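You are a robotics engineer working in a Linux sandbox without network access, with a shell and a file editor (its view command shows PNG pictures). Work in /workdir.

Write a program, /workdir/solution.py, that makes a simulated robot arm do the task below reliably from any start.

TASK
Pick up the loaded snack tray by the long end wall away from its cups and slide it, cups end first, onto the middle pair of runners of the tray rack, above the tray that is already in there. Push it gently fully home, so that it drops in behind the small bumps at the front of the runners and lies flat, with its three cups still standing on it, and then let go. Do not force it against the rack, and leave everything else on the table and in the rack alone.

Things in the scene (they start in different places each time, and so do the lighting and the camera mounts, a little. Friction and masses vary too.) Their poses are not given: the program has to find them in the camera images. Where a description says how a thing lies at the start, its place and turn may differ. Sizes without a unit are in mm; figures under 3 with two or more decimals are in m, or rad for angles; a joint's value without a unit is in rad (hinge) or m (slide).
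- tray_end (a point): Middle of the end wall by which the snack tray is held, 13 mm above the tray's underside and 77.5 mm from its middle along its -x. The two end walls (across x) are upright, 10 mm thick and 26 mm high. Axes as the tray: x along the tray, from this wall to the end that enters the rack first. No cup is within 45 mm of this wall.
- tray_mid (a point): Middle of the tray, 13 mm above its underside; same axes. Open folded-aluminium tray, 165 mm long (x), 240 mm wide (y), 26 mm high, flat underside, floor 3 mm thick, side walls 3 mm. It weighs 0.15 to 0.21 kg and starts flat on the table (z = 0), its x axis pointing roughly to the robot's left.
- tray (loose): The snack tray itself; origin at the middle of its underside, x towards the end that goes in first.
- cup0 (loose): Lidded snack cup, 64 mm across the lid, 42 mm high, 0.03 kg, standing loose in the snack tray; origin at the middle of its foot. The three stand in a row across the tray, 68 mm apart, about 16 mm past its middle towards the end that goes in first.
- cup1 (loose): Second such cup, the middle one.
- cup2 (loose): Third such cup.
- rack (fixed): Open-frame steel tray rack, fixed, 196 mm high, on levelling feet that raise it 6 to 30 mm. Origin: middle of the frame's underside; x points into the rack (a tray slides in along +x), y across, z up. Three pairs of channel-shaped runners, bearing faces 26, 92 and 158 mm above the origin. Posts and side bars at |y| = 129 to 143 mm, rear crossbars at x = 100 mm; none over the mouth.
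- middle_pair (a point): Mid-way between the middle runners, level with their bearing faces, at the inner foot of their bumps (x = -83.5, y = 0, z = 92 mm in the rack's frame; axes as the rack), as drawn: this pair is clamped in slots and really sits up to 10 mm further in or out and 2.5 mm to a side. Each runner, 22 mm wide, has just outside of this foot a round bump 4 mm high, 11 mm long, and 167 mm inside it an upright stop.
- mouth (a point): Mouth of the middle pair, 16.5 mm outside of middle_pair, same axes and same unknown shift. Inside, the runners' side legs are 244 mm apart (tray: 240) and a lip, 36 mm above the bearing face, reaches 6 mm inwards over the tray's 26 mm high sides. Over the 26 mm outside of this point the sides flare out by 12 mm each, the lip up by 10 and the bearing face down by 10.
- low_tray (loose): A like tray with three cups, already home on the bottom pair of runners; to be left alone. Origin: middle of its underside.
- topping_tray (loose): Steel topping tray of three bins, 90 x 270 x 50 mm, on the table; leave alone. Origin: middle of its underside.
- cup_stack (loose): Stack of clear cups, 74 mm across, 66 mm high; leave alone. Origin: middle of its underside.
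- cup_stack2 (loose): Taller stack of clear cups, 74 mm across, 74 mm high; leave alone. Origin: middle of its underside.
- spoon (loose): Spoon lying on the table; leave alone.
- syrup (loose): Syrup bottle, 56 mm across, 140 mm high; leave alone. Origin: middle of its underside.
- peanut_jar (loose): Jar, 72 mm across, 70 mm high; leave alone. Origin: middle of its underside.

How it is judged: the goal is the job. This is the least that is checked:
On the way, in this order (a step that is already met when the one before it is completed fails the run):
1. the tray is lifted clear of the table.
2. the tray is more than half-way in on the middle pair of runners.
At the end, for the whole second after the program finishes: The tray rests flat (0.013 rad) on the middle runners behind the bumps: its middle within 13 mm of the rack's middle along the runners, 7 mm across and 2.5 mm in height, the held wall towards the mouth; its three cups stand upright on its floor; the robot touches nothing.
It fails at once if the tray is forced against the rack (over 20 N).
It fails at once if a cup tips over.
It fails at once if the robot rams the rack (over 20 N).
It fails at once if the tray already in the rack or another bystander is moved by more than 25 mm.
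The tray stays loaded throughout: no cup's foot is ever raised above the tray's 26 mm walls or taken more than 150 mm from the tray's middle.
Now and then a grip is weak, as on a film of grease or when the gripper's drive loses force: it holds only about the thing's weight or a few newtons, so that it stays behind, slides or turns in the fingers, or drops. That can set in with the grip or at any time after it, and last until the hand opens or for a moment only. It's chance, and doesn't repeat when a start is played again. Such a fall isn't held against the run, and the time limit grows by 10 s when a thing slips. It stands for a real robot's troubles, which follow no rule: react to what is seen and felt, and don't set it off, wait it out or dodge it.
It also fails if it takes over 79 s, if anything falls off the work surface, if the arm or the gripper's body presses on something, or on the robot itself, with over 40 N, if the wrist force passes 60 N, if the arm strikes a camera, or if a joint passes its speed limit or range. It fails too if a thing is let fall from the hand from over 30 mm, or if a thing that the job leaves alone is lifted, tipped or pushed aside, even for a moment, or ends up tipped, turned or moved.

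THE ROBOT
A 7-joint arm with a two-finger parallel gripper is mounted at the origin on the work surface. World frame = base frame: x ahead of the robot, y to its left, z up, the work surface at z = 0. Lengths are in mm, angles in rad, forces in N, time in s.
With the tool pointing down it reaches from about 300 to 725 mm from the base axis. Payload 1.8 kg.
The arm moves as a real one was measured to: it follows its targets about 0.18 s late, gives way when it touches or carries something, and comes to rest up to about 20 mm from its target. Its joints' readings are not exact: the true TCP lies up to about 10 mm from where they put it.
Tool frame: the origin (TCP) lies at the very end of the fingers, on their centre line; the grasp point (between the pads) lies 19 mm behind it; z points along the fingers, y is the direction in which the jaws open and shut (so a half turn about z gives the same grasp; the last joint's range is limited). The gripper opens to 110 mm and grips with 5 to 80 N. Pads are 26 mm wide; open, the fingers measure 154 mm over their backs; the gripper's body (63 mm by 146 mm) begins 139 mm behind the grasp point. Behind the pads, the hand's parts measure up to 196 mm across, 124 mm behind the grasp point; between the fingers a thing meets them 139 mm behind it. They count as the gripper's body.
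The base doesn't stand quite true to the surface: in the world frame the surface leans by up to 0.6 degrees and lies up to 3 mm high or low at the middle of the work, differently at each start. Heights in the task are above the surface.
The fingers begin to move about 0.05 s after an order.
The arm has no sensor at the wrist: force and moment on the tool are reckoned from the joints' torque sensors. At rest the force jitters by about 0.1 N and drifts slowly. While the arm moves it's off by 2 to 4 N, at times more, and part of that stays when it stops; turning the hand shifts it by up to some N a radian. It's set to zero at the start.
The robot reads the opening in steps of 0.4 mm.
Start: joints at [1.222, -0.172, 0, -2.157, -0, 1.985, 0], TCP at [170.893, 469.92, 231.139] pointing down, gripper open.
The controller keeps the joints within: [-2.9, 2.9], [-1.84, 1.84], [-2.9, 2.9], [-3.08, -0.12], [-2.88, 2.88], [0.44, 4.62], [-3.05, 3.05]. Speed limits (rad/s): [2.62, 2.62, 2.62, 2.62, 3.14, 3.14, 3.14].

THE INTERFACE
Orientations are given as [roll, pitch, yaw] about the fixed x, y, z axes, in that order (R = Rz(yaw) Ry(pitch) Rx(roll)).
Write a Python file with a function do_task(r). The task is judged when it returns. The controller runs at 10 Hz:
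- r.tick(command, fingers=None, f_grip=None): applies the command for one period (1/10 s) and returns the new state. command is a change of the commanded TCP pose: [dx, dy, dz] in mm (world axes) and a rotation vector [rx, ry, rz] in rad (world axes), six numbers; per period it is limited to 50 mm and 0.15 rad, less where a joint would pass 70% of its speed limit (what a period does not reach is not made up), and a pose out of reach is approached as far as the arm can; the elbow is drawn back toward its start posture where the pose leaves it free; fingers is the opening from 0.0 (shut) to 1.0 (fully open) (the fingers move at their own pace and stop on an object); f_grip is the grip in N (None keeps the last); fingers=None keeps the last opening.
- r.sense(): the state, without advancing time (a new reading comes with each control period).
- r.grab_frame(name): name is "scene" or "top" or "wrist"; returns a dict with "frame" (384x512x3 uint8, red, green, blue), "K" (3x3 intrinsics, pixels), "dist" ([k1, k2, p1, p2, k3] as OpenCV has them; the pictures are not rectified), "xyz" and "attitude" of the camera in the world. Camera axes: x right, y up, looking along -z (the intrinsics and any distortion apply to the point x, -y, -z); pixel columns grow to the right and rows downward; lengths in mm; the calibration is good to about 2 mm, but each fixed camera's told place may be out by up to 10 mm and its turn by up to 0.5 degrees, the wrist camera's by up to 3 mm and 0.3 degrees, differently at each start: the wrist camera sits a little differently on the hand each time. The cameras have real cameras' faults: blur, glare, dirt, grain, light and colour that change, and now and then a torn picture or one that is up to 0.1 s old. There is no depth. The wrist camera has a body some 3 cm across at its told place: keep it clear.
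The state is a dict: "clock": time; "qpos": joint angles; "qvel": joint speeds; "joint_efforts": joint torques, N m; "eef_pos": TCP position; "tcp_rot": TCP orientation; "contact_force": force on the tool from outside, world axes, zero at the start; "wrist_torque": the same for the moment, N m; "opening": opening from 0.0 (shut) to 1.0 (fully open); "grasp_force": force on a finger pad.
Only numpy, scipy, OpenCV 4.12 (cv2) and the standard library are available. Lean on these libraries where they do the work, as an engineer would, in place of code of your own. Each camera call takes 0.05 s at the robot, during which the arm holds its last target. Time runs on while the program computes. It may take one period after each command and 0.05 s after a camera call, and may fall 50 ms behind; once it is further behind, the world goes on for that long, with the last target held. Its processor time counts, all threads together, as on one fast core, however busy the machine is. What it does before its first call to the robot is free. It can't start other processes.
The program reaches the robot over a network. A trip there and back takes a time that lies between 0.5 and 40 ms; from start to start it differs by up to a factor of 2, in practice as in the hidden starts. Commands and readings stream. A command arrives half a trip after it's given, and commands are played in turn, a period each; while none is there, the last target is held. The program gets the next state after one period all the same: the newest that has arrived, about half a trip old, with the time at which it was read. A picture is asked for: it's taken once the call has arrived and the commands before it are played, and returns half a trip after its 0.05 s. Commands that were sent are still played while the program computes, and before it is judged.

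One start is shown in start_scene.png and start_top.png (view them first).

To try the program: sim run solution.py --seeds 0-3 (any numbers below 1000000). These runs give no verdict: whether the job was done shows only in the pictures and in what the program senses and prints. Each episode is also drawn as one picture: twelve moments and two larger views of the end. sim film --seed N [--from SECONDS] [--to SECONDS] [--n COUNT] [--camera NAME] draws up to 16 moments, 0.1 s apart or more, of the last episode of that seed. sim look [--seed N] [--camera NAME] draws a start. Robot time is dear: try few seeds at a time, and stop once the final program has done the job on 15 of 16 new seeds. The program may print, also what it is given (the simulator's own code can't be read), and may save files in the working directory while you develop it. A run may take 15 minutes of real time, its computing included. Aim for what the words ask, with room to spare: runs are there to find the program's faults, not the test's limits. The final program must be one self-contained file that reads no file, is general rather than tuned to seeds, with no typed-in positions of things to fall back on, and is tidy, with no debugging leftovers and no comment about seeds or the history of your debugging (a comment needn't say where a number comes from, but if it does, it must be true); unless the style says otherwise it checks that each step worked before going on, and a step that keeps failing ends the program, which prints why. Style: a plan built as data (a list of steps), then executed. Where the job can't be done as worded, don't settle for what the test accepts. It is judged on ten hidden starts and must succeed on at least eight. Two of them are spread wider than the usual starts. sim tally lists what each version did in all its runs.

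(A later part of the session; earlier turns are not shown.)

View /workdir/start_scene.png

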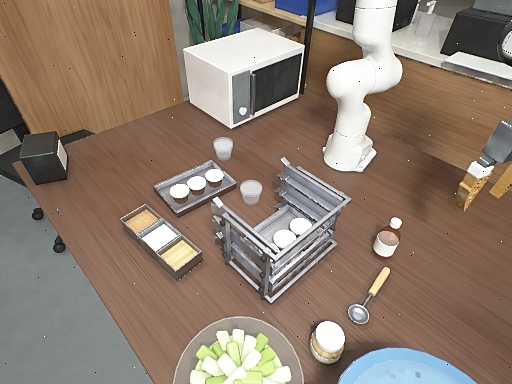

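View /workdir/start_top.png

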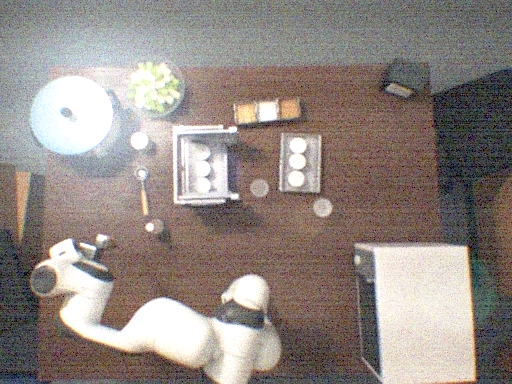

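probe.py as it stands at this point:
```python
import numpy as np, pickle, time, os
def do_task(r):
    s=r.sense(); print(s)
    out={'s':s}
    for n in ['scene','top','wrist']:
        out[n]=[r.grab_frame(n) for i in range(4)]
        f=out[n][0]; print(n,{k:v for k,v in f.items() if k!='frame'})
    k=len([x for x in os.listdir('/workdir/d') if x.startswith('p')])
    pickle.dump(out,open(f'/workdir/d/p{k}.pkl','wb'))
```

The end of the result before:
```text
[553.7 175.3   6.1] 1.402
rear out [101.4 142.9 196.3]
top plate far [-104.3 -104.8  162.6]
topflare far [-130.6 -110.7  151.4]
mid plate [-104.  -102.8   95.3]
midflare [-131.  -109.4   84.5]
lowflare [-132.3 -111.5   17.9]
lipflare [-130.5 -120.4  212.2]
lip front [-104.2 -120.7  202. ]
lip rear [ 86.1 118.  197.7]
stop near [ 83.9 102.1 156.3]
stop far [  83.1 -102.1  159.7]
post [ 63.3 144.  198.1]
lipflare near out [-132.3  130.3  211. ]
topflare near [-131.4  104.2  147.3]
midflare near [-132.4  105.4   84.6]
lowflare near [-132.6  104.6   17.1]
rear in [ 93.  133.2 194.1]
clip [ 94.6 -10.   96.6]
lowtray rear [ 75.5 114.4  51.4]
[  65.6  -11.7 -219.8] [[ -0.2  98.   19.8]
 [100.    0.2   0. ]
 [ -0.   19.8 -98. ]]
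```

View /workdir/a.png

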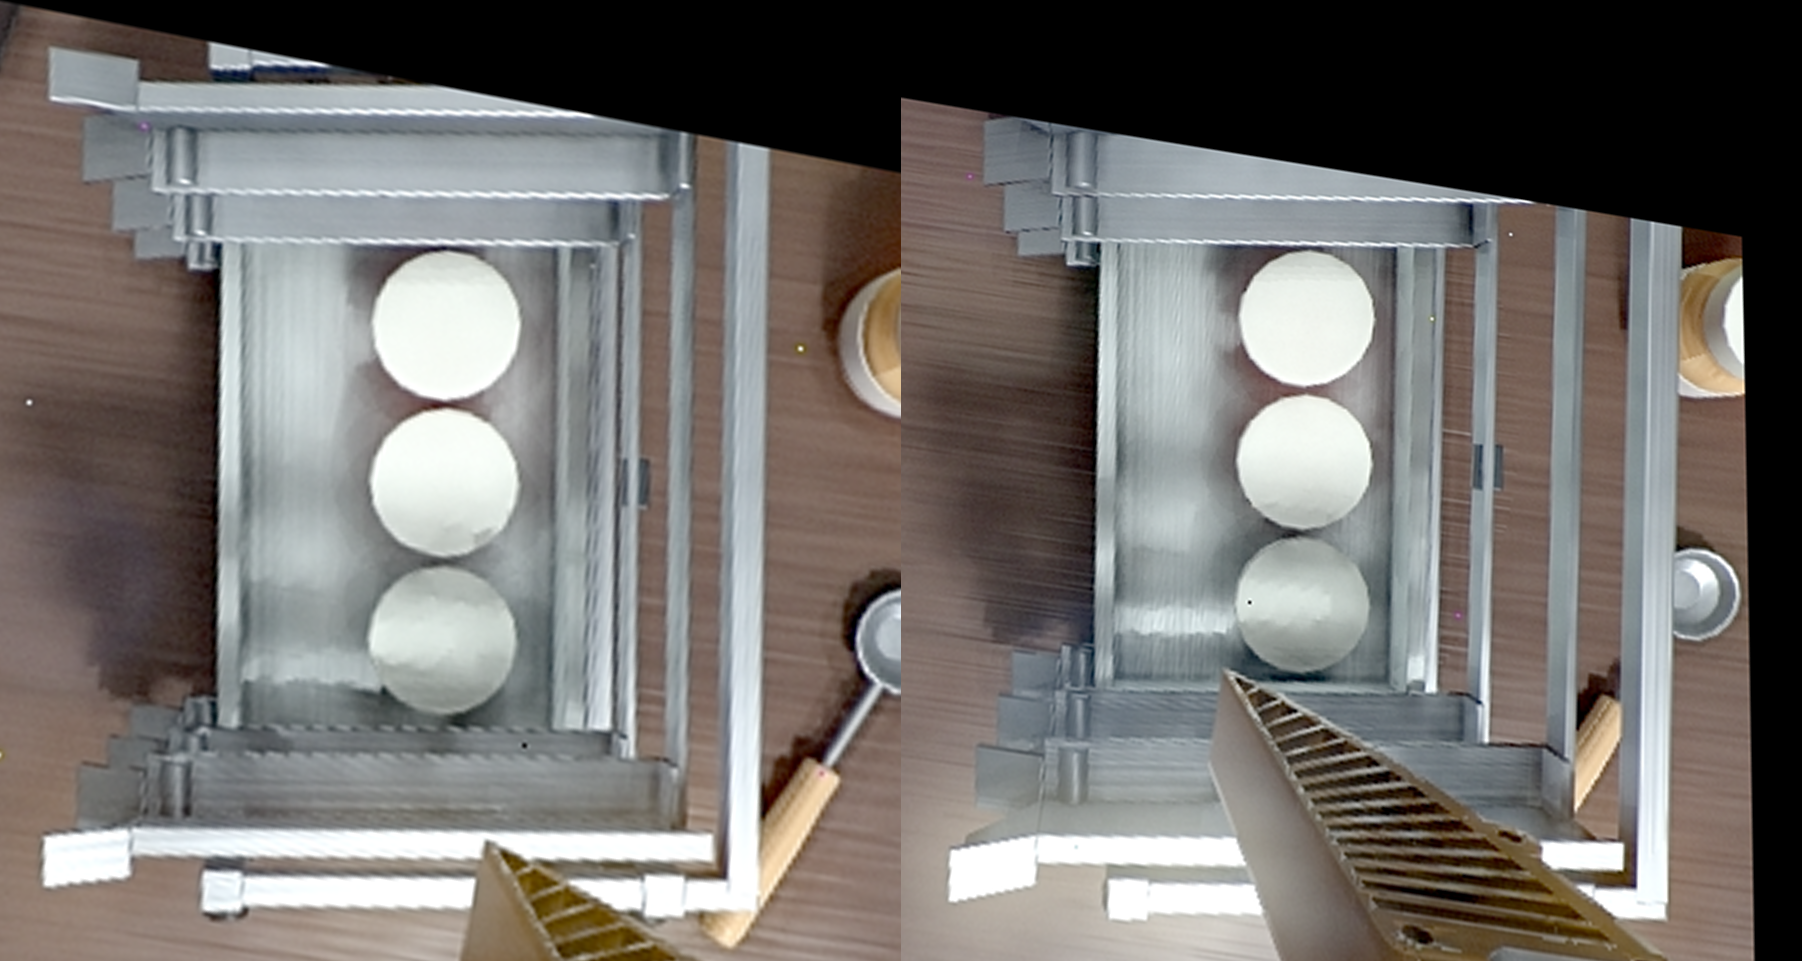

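```bash
cd /workdir; cat > eng.py <<'E'
import cv2, numpy as np
from scipy.spatial.transform import Rotation as Ro
cv2.setNumThreads(1)
def pose(p=(0,0,0),rpy=(0,0,0)):
    T=np.eye(4);T[:3,:3]=Ro.from_euler('xyz',rpy).as_matrix();T[:3,3]=p;return T
def nudge(v):
    T=np.eye(4);T[:3,:3]=Ro.from_rotvec(v[3:]).as_matrix();T[:3,3]=v[:3];return T
def app(T,X): return X@T[:3,:3].T+T[:3,3]
inv=np.linalg.inv
def block(x,y,z,dy=0,dz=0,group=0):
    """dy,dz: shear at x[1]"""
    return (np.array([x[0],y[0],z[0]],float),np.array([[x[1]-x[0],0,0],[dy,y[1]-y[0],0],[dz,0,z[1]-z[0]]],float),group)
def mirrored(bs):
    m=np.array([1,-1,1.]);return bs+[(o*m,M*m[:,None],g) for o,M,g in bs]
D=dict(t=2.,xr=86.,fy0=104.,fy1=126.,fx=-126.,lfy0=116.,lfy1=130.,lfdy=0.,lfx=-126.,sx=-126.,sz0=0.,sz1=36.,sy=12.,by0=131.,by1=141.,bz0=186.,bz1=196.,cx0=95.,cx1=105.,cz0=186.,cz1=196.,px0=-77.,px1=-63.,qx0=63.,qx1=77.,pz=197.,kx0=85.,kx1=88.,kz0=-2.,kz1=14.,lz=10.,ly=124.,fz=-10.,py=100.,xf=-100.,lipy=116.,lipz=38.,bbz=10.)
def tray_blocks(T=None,group=0):
    return mirrored([block((-72.5,72.5),(117,120),(0,26),group=group)])+[block((-82.5,-72.5),(-120,120),(0,26),group=group),block((72.5,82.5),(-120,120),(0,26),group=group),block((-72.5,72.5),(-117,117),(0,3),group=group)]
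def rack_blocks(d=D):
    globals().update(d)
    side=[block((px0,cx1),(by0,by1),(bz0,bz1)),block((px0,cx1),(by0,by1),(0,bbz)),block((px0,px1),(129,143),(0,pz)),block((qx0,qx1),(129,143),(0,pz))]
    cross=[block((cx0,cx1),(-by1,by1),(cz0,cz1)),block((cx0,cx1),(-by1,by1),(0,bbz))]
    for z in (26,92,158):
        g=int(z==92)
        side+=[block((xf,xr),(py,122),(z-t,z),group=g),block((xf,xr),(122,ly),(z-t,z+36),group=g),block((xf,xr),(lipy,ly),(z+36,z+lipz),group=g),
          block((xf,fx),(fy0,fy1),(z-t,z),dz=fz,group=g),block((xf,sx),(122,124),(z+sz0,z+sz1),dy=sy,group=g),block((xf,lfx),(lfy0,lfy1),(z+36,z+lipz),dz=lz,dy=lfdy,group=g)]
        cross+=[block((kx0,kx1),(-122,122),(z+kz0,z+kz1),group=g)]
    return mirrored(side)+cross+[(o+[0,0,26],M,2) for o,M,g in tray_blocks()]
class Model:
    def __init__(s,blocks,step=6,counts=None):
        s.o=np.array([b[0] for b in blocks]);s.M=np.array([b[1] for b in blocks]);s.g=np.array([b[2] for b in blocks])
        s.Mi=inv(s.M);s.margin=.15*np.linalg.norm(s.Mi,axis=2)
        X=[];Tn=[];N1=[];N2=[];G=[];s.counts=[];B=[]
        for bi,((o,M,g),Mi) in enumerate(zip(blocks,s.Mi)):
            for a in range(3):
                L=np.linalg.norm(M[:,a]);n=int(L/step) if L>7 else 0
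                if counts is not None:n=counts[len(s.counts)]
                s.counts.append(n)
                if not n: continue
                b,c=(a+1)%3,(a+2)%3
                for i in (0,1):
                    for j in (0,1):
                        X.append(o+i*M[:,b]+j*M[:,c]+np.outer((np.arange(n)+.5)/n,M[:,a]))
                        Tn+=[M[:,a]/L]*n;N1+=[Mi[b]*(2*i-1)/np.linalg.norm(Mi[b])]*n;N2+=[Mi[c]*(2*j-1)/np.linalg.norm(Mi[c])]*n;G+=[g]*n;B+=[bi]*n
        s.X=np.vstack(X);s.T=np.array(Tn);s.N1=np.array(N1);s.N2=np.array(N2);s.G=np.array(G);s.B=np.array(B)
        s.real=~(s.inside(s.X+.4*(s.N1-s.N2))|s.inside(s.X+.4*(s.N2-s.N1)))
        s.thin=np.minimum(*[np.abs(1/np.einsum('nij,nj->ni',s.Mi[s.B],N).__abs__().max(1)) for N in (s.N1,s.N2)])<2.6
    def inside(s,X):
        u=np.einsum('bij,nbj->nbi',s.Mi,X[:,None]-s.o);return ((u>0)&(u<1)).all(2).any(1)
    def visible(s,eye,shift=np.zeros((3,3))):
        X=s.X+shift[s.G];d=eye-X
        f1=(d*s.N1).sum(1)>0;f2=(d*s.N2).sum(1)>0
        idx=np.flatnonzero(s.real&np.where(s.thin,f1^f2,f1|f2));X=X[idx];hid=np.zeros(len(idx),bool)
        for o,Mi,m in zip(s.o+shift[s.g],s.Mi,s.margin):
            u=Mi@(X-o).T;e=(Mi@(eye-o))[:,None];k=1/(e-u+1e-12);m=m[:,None]
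            a=(m-u)*k;b=(1-m-u)*k
            hid|=np.maximum(np.minimum(a,b).max(0),0)<np.maximum(a,b).min(0)
        return idx[~hid]
FLIP=np.diag([1.,-1,-1,1])
class View:
    def __init__(s,fs):
        f=fs[-1];s.K=f['K'];s.T=pose(f['xyz'],f['attitude'])@FLIP
        im=np.median([g['frame'] for g in fs],0).astype('f4')
        mx,my=cv2.initUndistortRectifyMap(s.K,f['dist'],None,s.K,(512,384),cv2.CV_32FC1)
        s.im=cv2.remap(im,mx,my,cv2.INTER_CUBIC,borderMode=cv2.BORDER_REPLICATE).clip(0,255)
        s.ok=((mx>3)&(mx<508)&(my>3)&(my<380)).astype('u1');s.ok[[0,1,2,-1,-2,-3]]=0;s.ok[:,[0,1,2,-1,-2,-3]]=0
        g=cv2.GaussianBlur(s.im,(0,0),.6)
        s.gx=cv2.Sobel(g,-1,1,0,scale=1/8);s.gy=cv2.Sobel(g,-1,0,1,scale=1/8)
    def px(s,P): return P[...,:2]/P[...,2:]*s.K[[0,1],[0,1]]+s.K[:2,2]
    def inview(s,u):
        i=np.rint(u).astype(int);return s.ok[i[:,1].clip(0,383),i[:,0].clip(0,511)]>0
def hand_mask(v):
    for poly in ([(204,200),(206,248),(160,325),(0,325),(0,270),(90,232)],[(343,200),(343,245),(400,325),(512,325),(512,262),(470,232)],[(0,322),(512,322),(512,384),(0,384)]):
        cv2.fillPoly(v.ok,[np.array(poly)],0)
def normals(v,C,X,T):
    u=v.px(app(C,X));t=v.px(app(C,X+T))-u;l=np.linalg.norm(t,axis=1,keepdims=True)+1e-9;t/=l
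    return u,t,np.c_[-t[:,1],t[:,0]],l[:,0]
def match(v,u,t,n,sig):
    w=max(2.5,2.5*sig);S=np.arange(-w,w+.01,.5)
    P=(u[:,None,None]+S[None,:,None,None]*n[:,None,None]+np.array([-2,0,2.])[None,None,:,None]*t[:,None,None]).astype('f4').reshape(len(u),-1,2)
    gx=cv2.remap(v.gx,P,None,cv2.INTER_CUBIC).reshape(len(u),-1,3,3).mean(2);gy=cv2.remap(v.gy,P,None,cv2.INTER_CUBIC).reshape(len(u),-1,3,3).mean(2)
    g=np.linalg.norm(gx*n[:,None,None,0]+gy*n[:,None,None,1],axis=2);h=np.linalg.norm(gx*t[:,None,None,0]+gy*t[:,None,None,1],axis=2)
    a,b,c=g[:,:-2],g[:,1:-1],g[:,2:]
    off=S[1:-1]+.25*(a-c)/np.minimum(a-2*b+c,-1e-6)
    q=np.where((b>=a)&(b>c)&(b>2*h[:,1:-1])&(b>4),b/(b+25),0)
    k=np.argmax(q*np.exp(-.5*(np.clip(off,-50,50)/sig)**2),1);r=np.arange(len(u))
    return np.where(q[r,k]>0,off[r,k],0),q[r,k]
def jac(v,C,X,n):
    """d(normal px)/d(point in object frame)"""
    P=app(C,X);f=v.K[[0,1],[0,1]];a=n*f/P[:,2:]
    return np.c_[a,-(a*P[:,:2]).sum(1)/P[:,2]]@C[:3,:3]
def fit1(v,m,T,sigs=(4,3,2,2,1.5,1,1,1,.8,.8),shift=None):
    shift=np.zeros((3,3)) if shift is None else shift.copy()
    for it,sig in enumerate(sigs):
        C=inv(v.T)@T
        if it%4==0: idx0=m.visible(inv(C)[:3,3],shift)
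        X=m.X[idx0]+shift[m.G[idx0]];u,t,n,l=normals(v,C,X,m.T[idx0]);k=v.inview(u)&(l>.3)
        idx=idx0[k];X,u,t,n=X[k],u[k],t[k],n[k]
        e,q=match(v,u,t,n,sig);w=q/(1+(e/(.6*sig))**2)**2
        J=jac(v,C,X,n);G=m.G[idx][:,None]
        A=np.c_[J,np.cross(X,J),J[:,:2]*(G==1),J[:,:2]*(G==2)]
        H=A.T@(A*w[:,None])+np.diag([1e-3]*3+[300]*3+[.1,.5,1,1]);b=A.T@(w*e);b[6:]-=np.array([.1,.5,1,1])*shift[1:,:2].ravel()
        d=np.linalg.solve(H,b);T=T@nudge(d[:6]);shift[1:,:2]+=d[6:].reshape(2,2)
    return T,shift,dict(idx=idx,u=u,n=n,e=e,q=q,w=w,A=A,J=J)
def draw(v,r,S=3,g=.7):
    im=cv2.resize((255*(v.im/255)**g).astype('u1'),None,fx=S,fy=S,interpolation=cv2.INTER_CUBIC)
    for u,n,e,q in zip(r['u'],r['n'],r['e'],r['q']):
        p=tuple(np.rint(((u+.5)*S-.5)*4).astype(int));c=(0,0,255) if q==0 else (0,200,0) if abs(e)<.6 else (255,0,0)
        cv2.circle(im,p,5,c,-1,cv2.LINE_AA,2)
    return im[...,::-1]
def grid(v,m,T0,dx,dy,dz,dyaw,blur):
    g=[]
    for a in np.arange(8)*np.pi/8:
        b=np.linalg.norm(v.gx*np.cos(a)+v.gy*np.sin(a),axis=2);h=np.linalg.norm(v.gy*np.cos(a)-v.gx*np.sin(a),axis=2)
        b=np.maximum(b-1.5*h,0);b=(b/(b+15)).astype('f4');b=cv2.GaussianBlur(b,(0,0),blur)-cv2.GaussianBlur(b,(0,0),4*blur+2);g.append(b*v.ok)
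    g=np.array(g);sh=np.stack(np.meshgrid(dx,dy,dz,indexing='ij'),-1).reshape(-1,3);W=inv(v.T);out=[]
    idx=m.visible(app(inv(T0),v.T[:3,3]));idx=idx[::max(1,len(idx)//300)]
    for a in dyaw:
        C=W@T0@pose(rpy=(0,0,a));u,t,n,l=normals(v,C,m.X[idx],m.T[idx]);o=np.rint(np.arctan2(n[:,1],n[:,0])*8/np.pi).astype(int)%8
        U=np.rint(v.px((app(C,m.X[idx])[None]+(sh@W[:3,:3].T)[:,None]).astype('f4'))).astype('i4')
        out.append(g[o,U[...,1].clip(0,383),U[...,0].clip(0,511)].mean(1))
    out=np.array(out);i,j=np.unravel_index(out.argmax(),out.shape)
    return pose(sh[j])@T0@pose(rpy=(0,0,dyaw[i])),out.max()
E
cat > t1.py <<'E'
from eng import *
import pickle,time
np.set_printoptions(precision=2,suppress=True,linewidth=150)
m=Model(rack_blocks());res={}
ims=[]
for k in range(3):
    o=pickle.load(open(f'd/q{k}.pkl','rb'))
    for i in range(3):
        v=View(o['views'][i][1]);hand_mask(v);t0=time.time()
        if i==0:
            T,s=grid(v,m,pose((550,170,18),(0,0,1.57)),np.arange(-60,60,5),np.arange(-60,60,5),[0],np.arange(-.3,.3,.03),2.)
        T,s=grid(v,m,T,np.arange(-8,9,2),np.arange(-8,9,2),np.arange(-15,16,3),np.arange(-.03,.031,.01),1.)
        T,sh,r=fit1(v,m,T,(2,2,1.5,1,1,1,.8,.8));res[k,i]=(T,sh)
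        print(k,i,round(s,3),T[:3,3],Ro.from_matrix(T[:3,:3]).as_euler('xyz',degrees=True),sh[1:,:2].ravel(),r['w'].mean().round(2),round(time.time()-t0,2))
        if k==1 and i!=1:ims.append(draw(v,r,4)[:1200,100:1500])
pickle.dump(res,open('d/res.pkl','wb'))
cv2.imwrite('a.png',ims[0]);cv2.imwrite('b.png',ims[1])
E
python3 t1.py
```

View /workdir/b.png

```text
0 0 0.042 [596.13 120.     1.21] [ 0.89 -1.19 96.12] [-1.32 -0.02 -0.66 -0.  ] 0.1 0.55
0 1 0.032 [600.16 127.66  17.39] [-1.86 -0.14 95.77] [-0.57 -0.07 -0.67 -0.  ] 0.15 0.25
0 2 0.044 [603.65 124.57   2.96] [-2.38 -2.08 93.58] [-0.86  0.47  0.01 -0.  ] 0.1 0.27
1 0 0.142 [555.5  169.09  18.25] [-0.3   0.25 80.93] [ 1.49  1.88  1.   -0.  ] 0.31 0.56
1 1 0.132 [556.37 170.98  15.77] [-0.67  0.15 81.07] [ 0.46  0.16  0.35 -0.  ] 0.29 0.26
1 2 0.139 [551.6  166.66  10.67] [ 0.58  0.49 81.4 ] [ 0.85 -0.13  0.28 -0.01] 0.24 0.28
2 0 0.072 [589.8  107.34  22.22] [-1.3  -0.08 89.82] [ 0.63 -0.72 -1.55 -0.  ] 0.24 0.53
2 1 0.083 [591.33  97.33  24.79] [-1.79  0.16 90.13] [-0.25  0.03  0.6   0.  ] 0.26 0.25
2 2 0.1 [586.86  93.19  17.71] [-0.33  0.54 89.95] [-2.72 -0.93  0.21  0.01] 0.25 0.26
```

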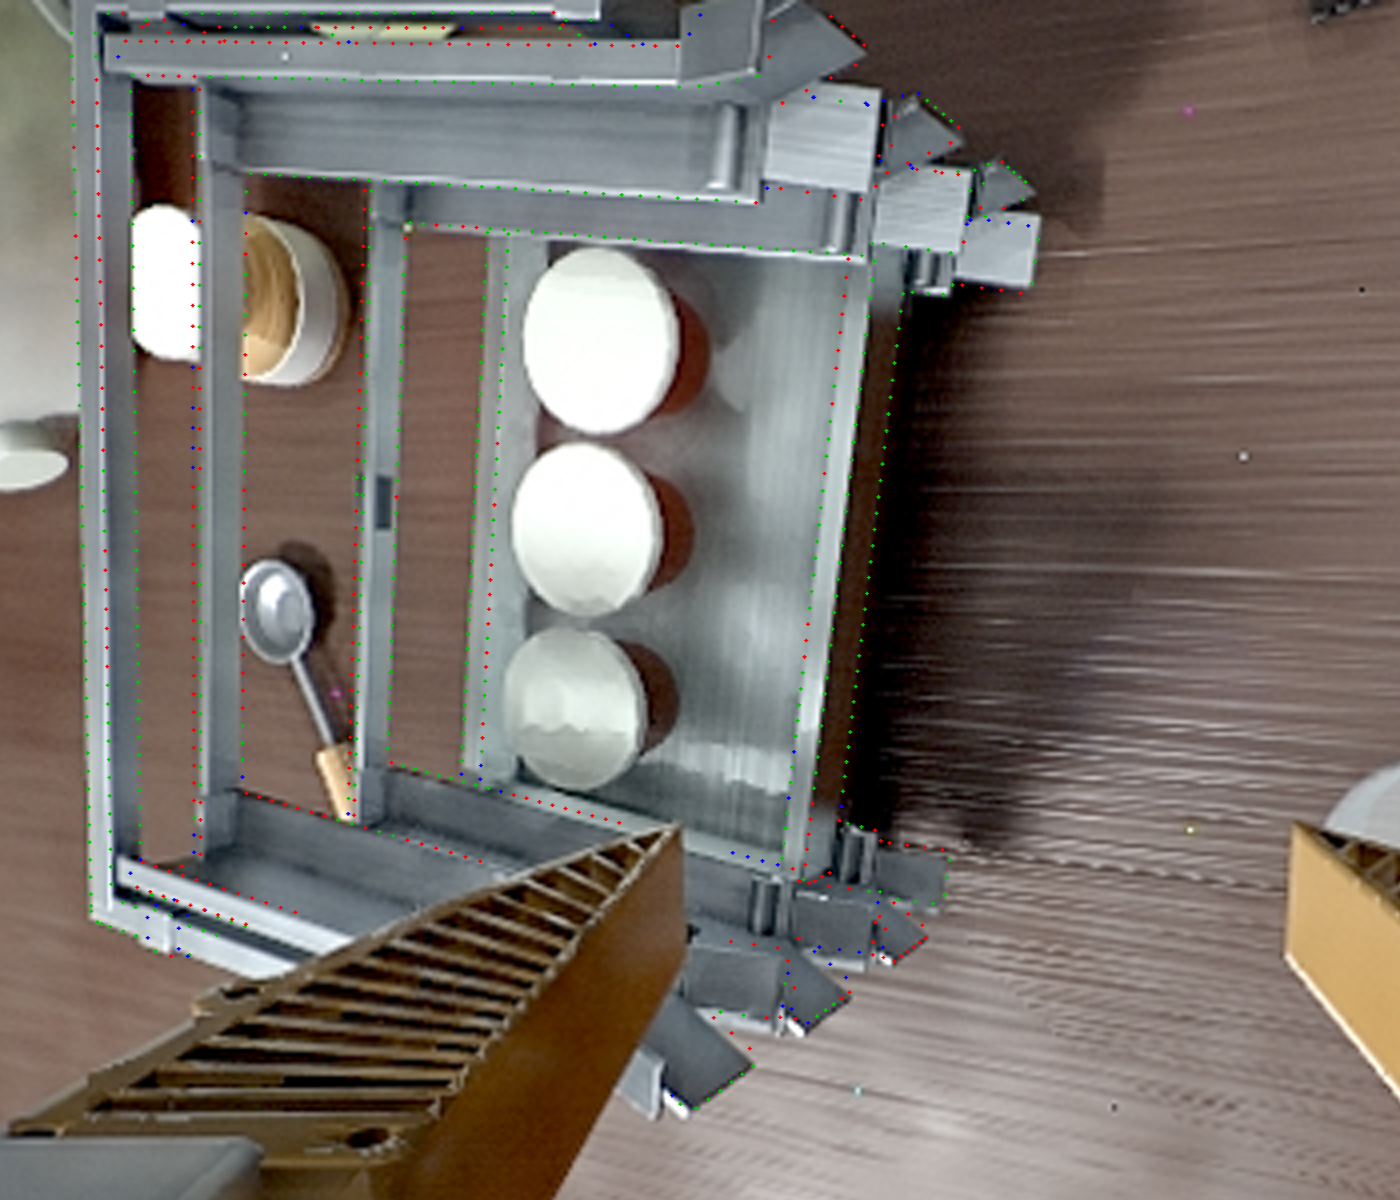

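```bash
cd /workdir; cat > probe.py <<'E'
import numpy as np, pickle
def do_task(r):
    out={n:[r.grab_frame(n) for i in range(3)] for n in ['scene','top']}
    k=int(out['top'][0]['xyz'][0]*1000)
    print(k);pickle.dump(out,open(f'/workdir/d/f{k}.pkl','wb'))
E
sim run probe.py --seeds 0-19 | grep -v peaks | tr -d '\n'
cat > t2.py <<'E'
from eng import *
import pickle,time,glob
from scipy.ndimage import maximum_filter
np.set_printoptions(precision=2,suppress=True,linewidth=150)
def emap(v,blur):
    g=[]
    for a in np.arange(8)*np.pi/8:
        b=np.linalg.norm(v.gx*np.cos(a)+v.gy*np.sin(a),axis=2);h=np.linalg.norm(v.gy*np.cos(a)-v.gx*np.sin(a),axis=2)
        b=np.maximum(b-h,0);b=(b/(b+15)).astype('f4');b=cv2.GaussianBlur(b,(0,0),blur)-cv2.GaussianBlur(b,(0,0),4*blur+2);g.append(b*v.ok)
    return np.array(g)
def scores(v,g,m,T0,dx,dy,dz,dyaw,N):
    sh=np.stack(np.meshgrid(dx,dy,dz,indexing='ij'),-1).reshape(-1,3);W=inv(v.T);out=[]
    idx=m.visible(app(inv(T0),v.T[:3,3]));idx=idx[np.linspace(0,len(idx)-1,N).astype(int)]
    Km=np.array(v.K);S=(sh@(Km@W[:3,:3]).T).T.astype('f4')
    for a in dyaw:
        C=W@T0@pose(rpy=(0,0,a));u,t,n,l=normals(v,C,m.X[idx],m.T[idx]);o=np.rint(np.arctan2(n[:,1],n[:,0])*8/np.pi).astype('i4')%8
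        P=(app(C,m.X[idx])@Km.T).T.astype('f4');z=1/(P[2]+S[2][:,None])
        c=((P[0]+S[0][:,None])*z+.5).astype('i4').clip(0,511);r=((P[1]+S[1][:,None])*z+.5).astype('i4').clip(0,383)
        out.append(g.take((o*384+r)*512+c).mean(1))
    return np.array(out).reshape(len(dyaw),len(dx),len(dy),len(dz))
if __name__=='__main__':
  mr=Model(rack_blocks());mt=Model(tray_blocks());ims=[]
  dx=np.arange(-200,201,8);dy=np.arange(-480,481,8);dyaw=np.arange(-.8,.81,.07)
  for fn in sorted(glob.glob('d/f*.pkl')):
    o=pickle.load(open(fn,'rb'));t0=time.time();vs=[View(o['top']),View(o['scene'])];gs=[emap(vs[0],1),emap(vs[1],1.3)]
    Ts=[];txt=''
    for m,z in((mr,18),(mt,0)):
        T0=pose((540,0,z),(0,0,np.pi/2));S=[scores(v,g,m,T0,dx,dy,[0],dyaw,200)[...,0] for v,g in zip(vs,gs)]
        S=[s/s.std() for s in S];tot=sum(maximum_filter(s,(1,3,3)) for s in S)+.1*S[0]
        xx,yy=np.meshgrid(dx+540,dy,indexing='ij')
        if Ts: tot[:,np.hypot(xx-Ts[0][0,3],yy-Ts[0][1,3])<200]=0
        a,i,j=np.unravel_index(tot.argmax(),tot.shape);b=tot.max();tot[:,np.hypot(xx-xx[i,j],yy-yy[i,j])<50]=0
        Ts.append(pose((dx[i],dy[j],0))@T0@pose(rpy=(0,0,dyaw[a])));txt+=f'{xx[i,j]} {yy[i,j]} {dyaw[a]:.2f} best {b:.1f} next {tot.max():.1f} ({S[0][a,i-1:i+2,j-1:j+2].max():.1f} {S[1][a,i-1:i+2,j-1:j+2].max():.1f})| '
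    print(fn,txt,round(time.time()-t0,2))
    im=vs[0].im.astype('u1').copy()
    for T,m in zip(Ts,(mr,mt)):
        for u in vs[0].px(app(inv(vs[0].T)@T,m.X[m.visible(app(inv(T),vs[0].T[:3,3]))][::2])).round().astype(int): im[u[1]%384,u[0]%512]=(255,0,0)
    ims.append(cv2.resize(im[60:250,130:380],None,fx=1.5,fy=1.5))
  cv2.imwrite('a.png',np.vstack([np.hstack(ims[i:i+5]) for i in range(0,20,5)])[...,::-1])
E
python3 t2.py
```

View /workdir/a.png

```text
seed 0: ran (1.77 s)  printed:    278800seed 1: ran (1.7 s)  printed:    269431seed 2: ran (1.79 s)  printed:    268153seed 3: ran (1.78 s)  printed:    267491seed 4: ran (1.73 s)  printed:    267440seed 5: ran (1.77 s)  printed:    268396seed 6: ran (1.75 s)  printed:    304969seed 7: ran (1.79 s)  printed:    244379seed 8: ran (1.78 s)  printed:    295620seed 9: ran (1.71 s)  printed:    281932seed 10: ran (1.76 s)  printed:    306301seed 11: ran (1.71 s)  printed:    256621seed 12: ran (1.72 s)  printed:    265078seed 13: ran (1.74 s)  printed:    301808seed 14: ran (1.72 s)  printed:    281279seed 15: ran (1.8 s)  printed:    264863seed 16: ran (1.79 s)  printed:    268598seed 17: ran (1.73 s)  printed:    290308seed 18: ran (1.75 s)  printed:    266488seed 19: ran (1.76 s)  printed:    28457020 rund/f244379.pkl 548 232 0.11 best 17.8 next 11.4 (7.0 10.1)| 500 -416 -0.03 best 27.6 next 11.4 (12.4 13.9)|  1.15
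d/f256621.pkl 572 120 0.18 best 18.7 next 12.5 (5.8 12.4)| 556 -232 -0.10 best 24.9 next 12.1 (12.0 11.8)|  1.13
d/f264863.pkl 556 104 -0.24 best 21.8 next 13.3 (8.9 12.0)| 548 -192 0.32 best 27.0 next 11.6 (13.6 12.1)|  1.18
d/f265078.pkl 548 120 -0.24 best 22.3 next 12.0 (7.7 13.9)| 452 -192 -0.17 best 25.7 next 11.2 (12.0 12.5)|  1.15
d/f266488.pkl 556 112 -0.03 best 20.1 next 13.4 (7.8 11.4)| 524 -240 0.32 best 24.1 next 12.2 (11.5 11.4)|  1.11
d/f267440.pkl 588 104 -0.17 best 16.7 next 13.2 (6.3 9.8)| 548 -224 0.25 best 24.6 next 12.6 (13.5 9.8)|  1.14
d/f267491.pkl 596 120 -0.10 best 17.4 next 10.1 (6.4 10.6)| 500 -224 0.11 best 23.3 next 11.9 (11.2 11.2)|  1.15
d/f268153.pkl 588 112 0.04 best 23.5 next 9.7 (8.5 14.2)| 492 -304 0.18 best 24.6 next 11.7 (12.6 11.0)|  1.08
d/f268396.pkl 564 48 -0.17 best 19.6 next 11.3 (6.7 12.3)| 532 -224 0.39 best 25.9 next 11.1 (13.4 11.2)|  1.09
d/f268598.pkl 540 136 -0.31 best 21.0 next 12.0 (7.5 12.9)| 540 -232 0.18 best 23.3 next 13.4 (11.6 11.0)|  1.07
d/f269431.pkl 548 192 -0.10 best 17.2 next 12.1 (6.4 10.3)| 604 -224 0.25 best 26.9 next 11.9 (13.5 12.2)|  1.07
d/f278800.pkl 532 104 0.11 best 17.7 next 12.1 (6.3 11.0)| 564 -280 -0.31 best 29.2 next 10.2 (13.7 14.3)|  1.07
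d/f281279.pkl 572 176 -0.03 best 22.7 next 12.4 (9.4 12.4)| 588 -208 0.18 best 22.3 next 12.6 (9.5 11.9)|  1.05
d/f281932.pkl 572 168 0.11 best 20.1 next 11.6 (6.9 12.7)| 500 -336 0.25 best 27.8 next 11.0 (13.1 13.4)|  1.03
d/f284570.pkl 556 112 0.04 best 21.9 next 13.0 (7.0 14.2)| 588 -264 0.11 best 28.2 next 11.8 (14.7 12.1)|  1.02
d/f290308.pkl 516 104 -0.17 best 20.0 next 12.2 (7.5 11.8)| 436 -368 0.39 best 26.4 next 11.2 (12.8 12.7)|  1.07
d/f295620.pkl 556 160 -0.17 best 22.6 next 12.7 (8.0 13.8)| 556 -288 -0.17 best 25.0 next 10.9 (12.6 11.2)|  1.03
d/f301808.pkl 628 56 0.18 best 20.8 next 11.3 (7.5 12.5)| 516 -344 -0.03 best 29.4 next 11.3 (14.9 13.0)|  1.06
d/f304969.pkl 532 152 0.18 best 18.9 next 12.4 (6.8 11.5)| 548 -232 0.04 best 22.9 next 13.9 (10.8 11.0)|  1.15
d/f306301.pkl 580 112 -0.31 best 19.6 next 13.3 (7.9 10.9)| 604 -208 0.18 best 26.7 next 12.7 (13.8 11.5)|  1.09
```

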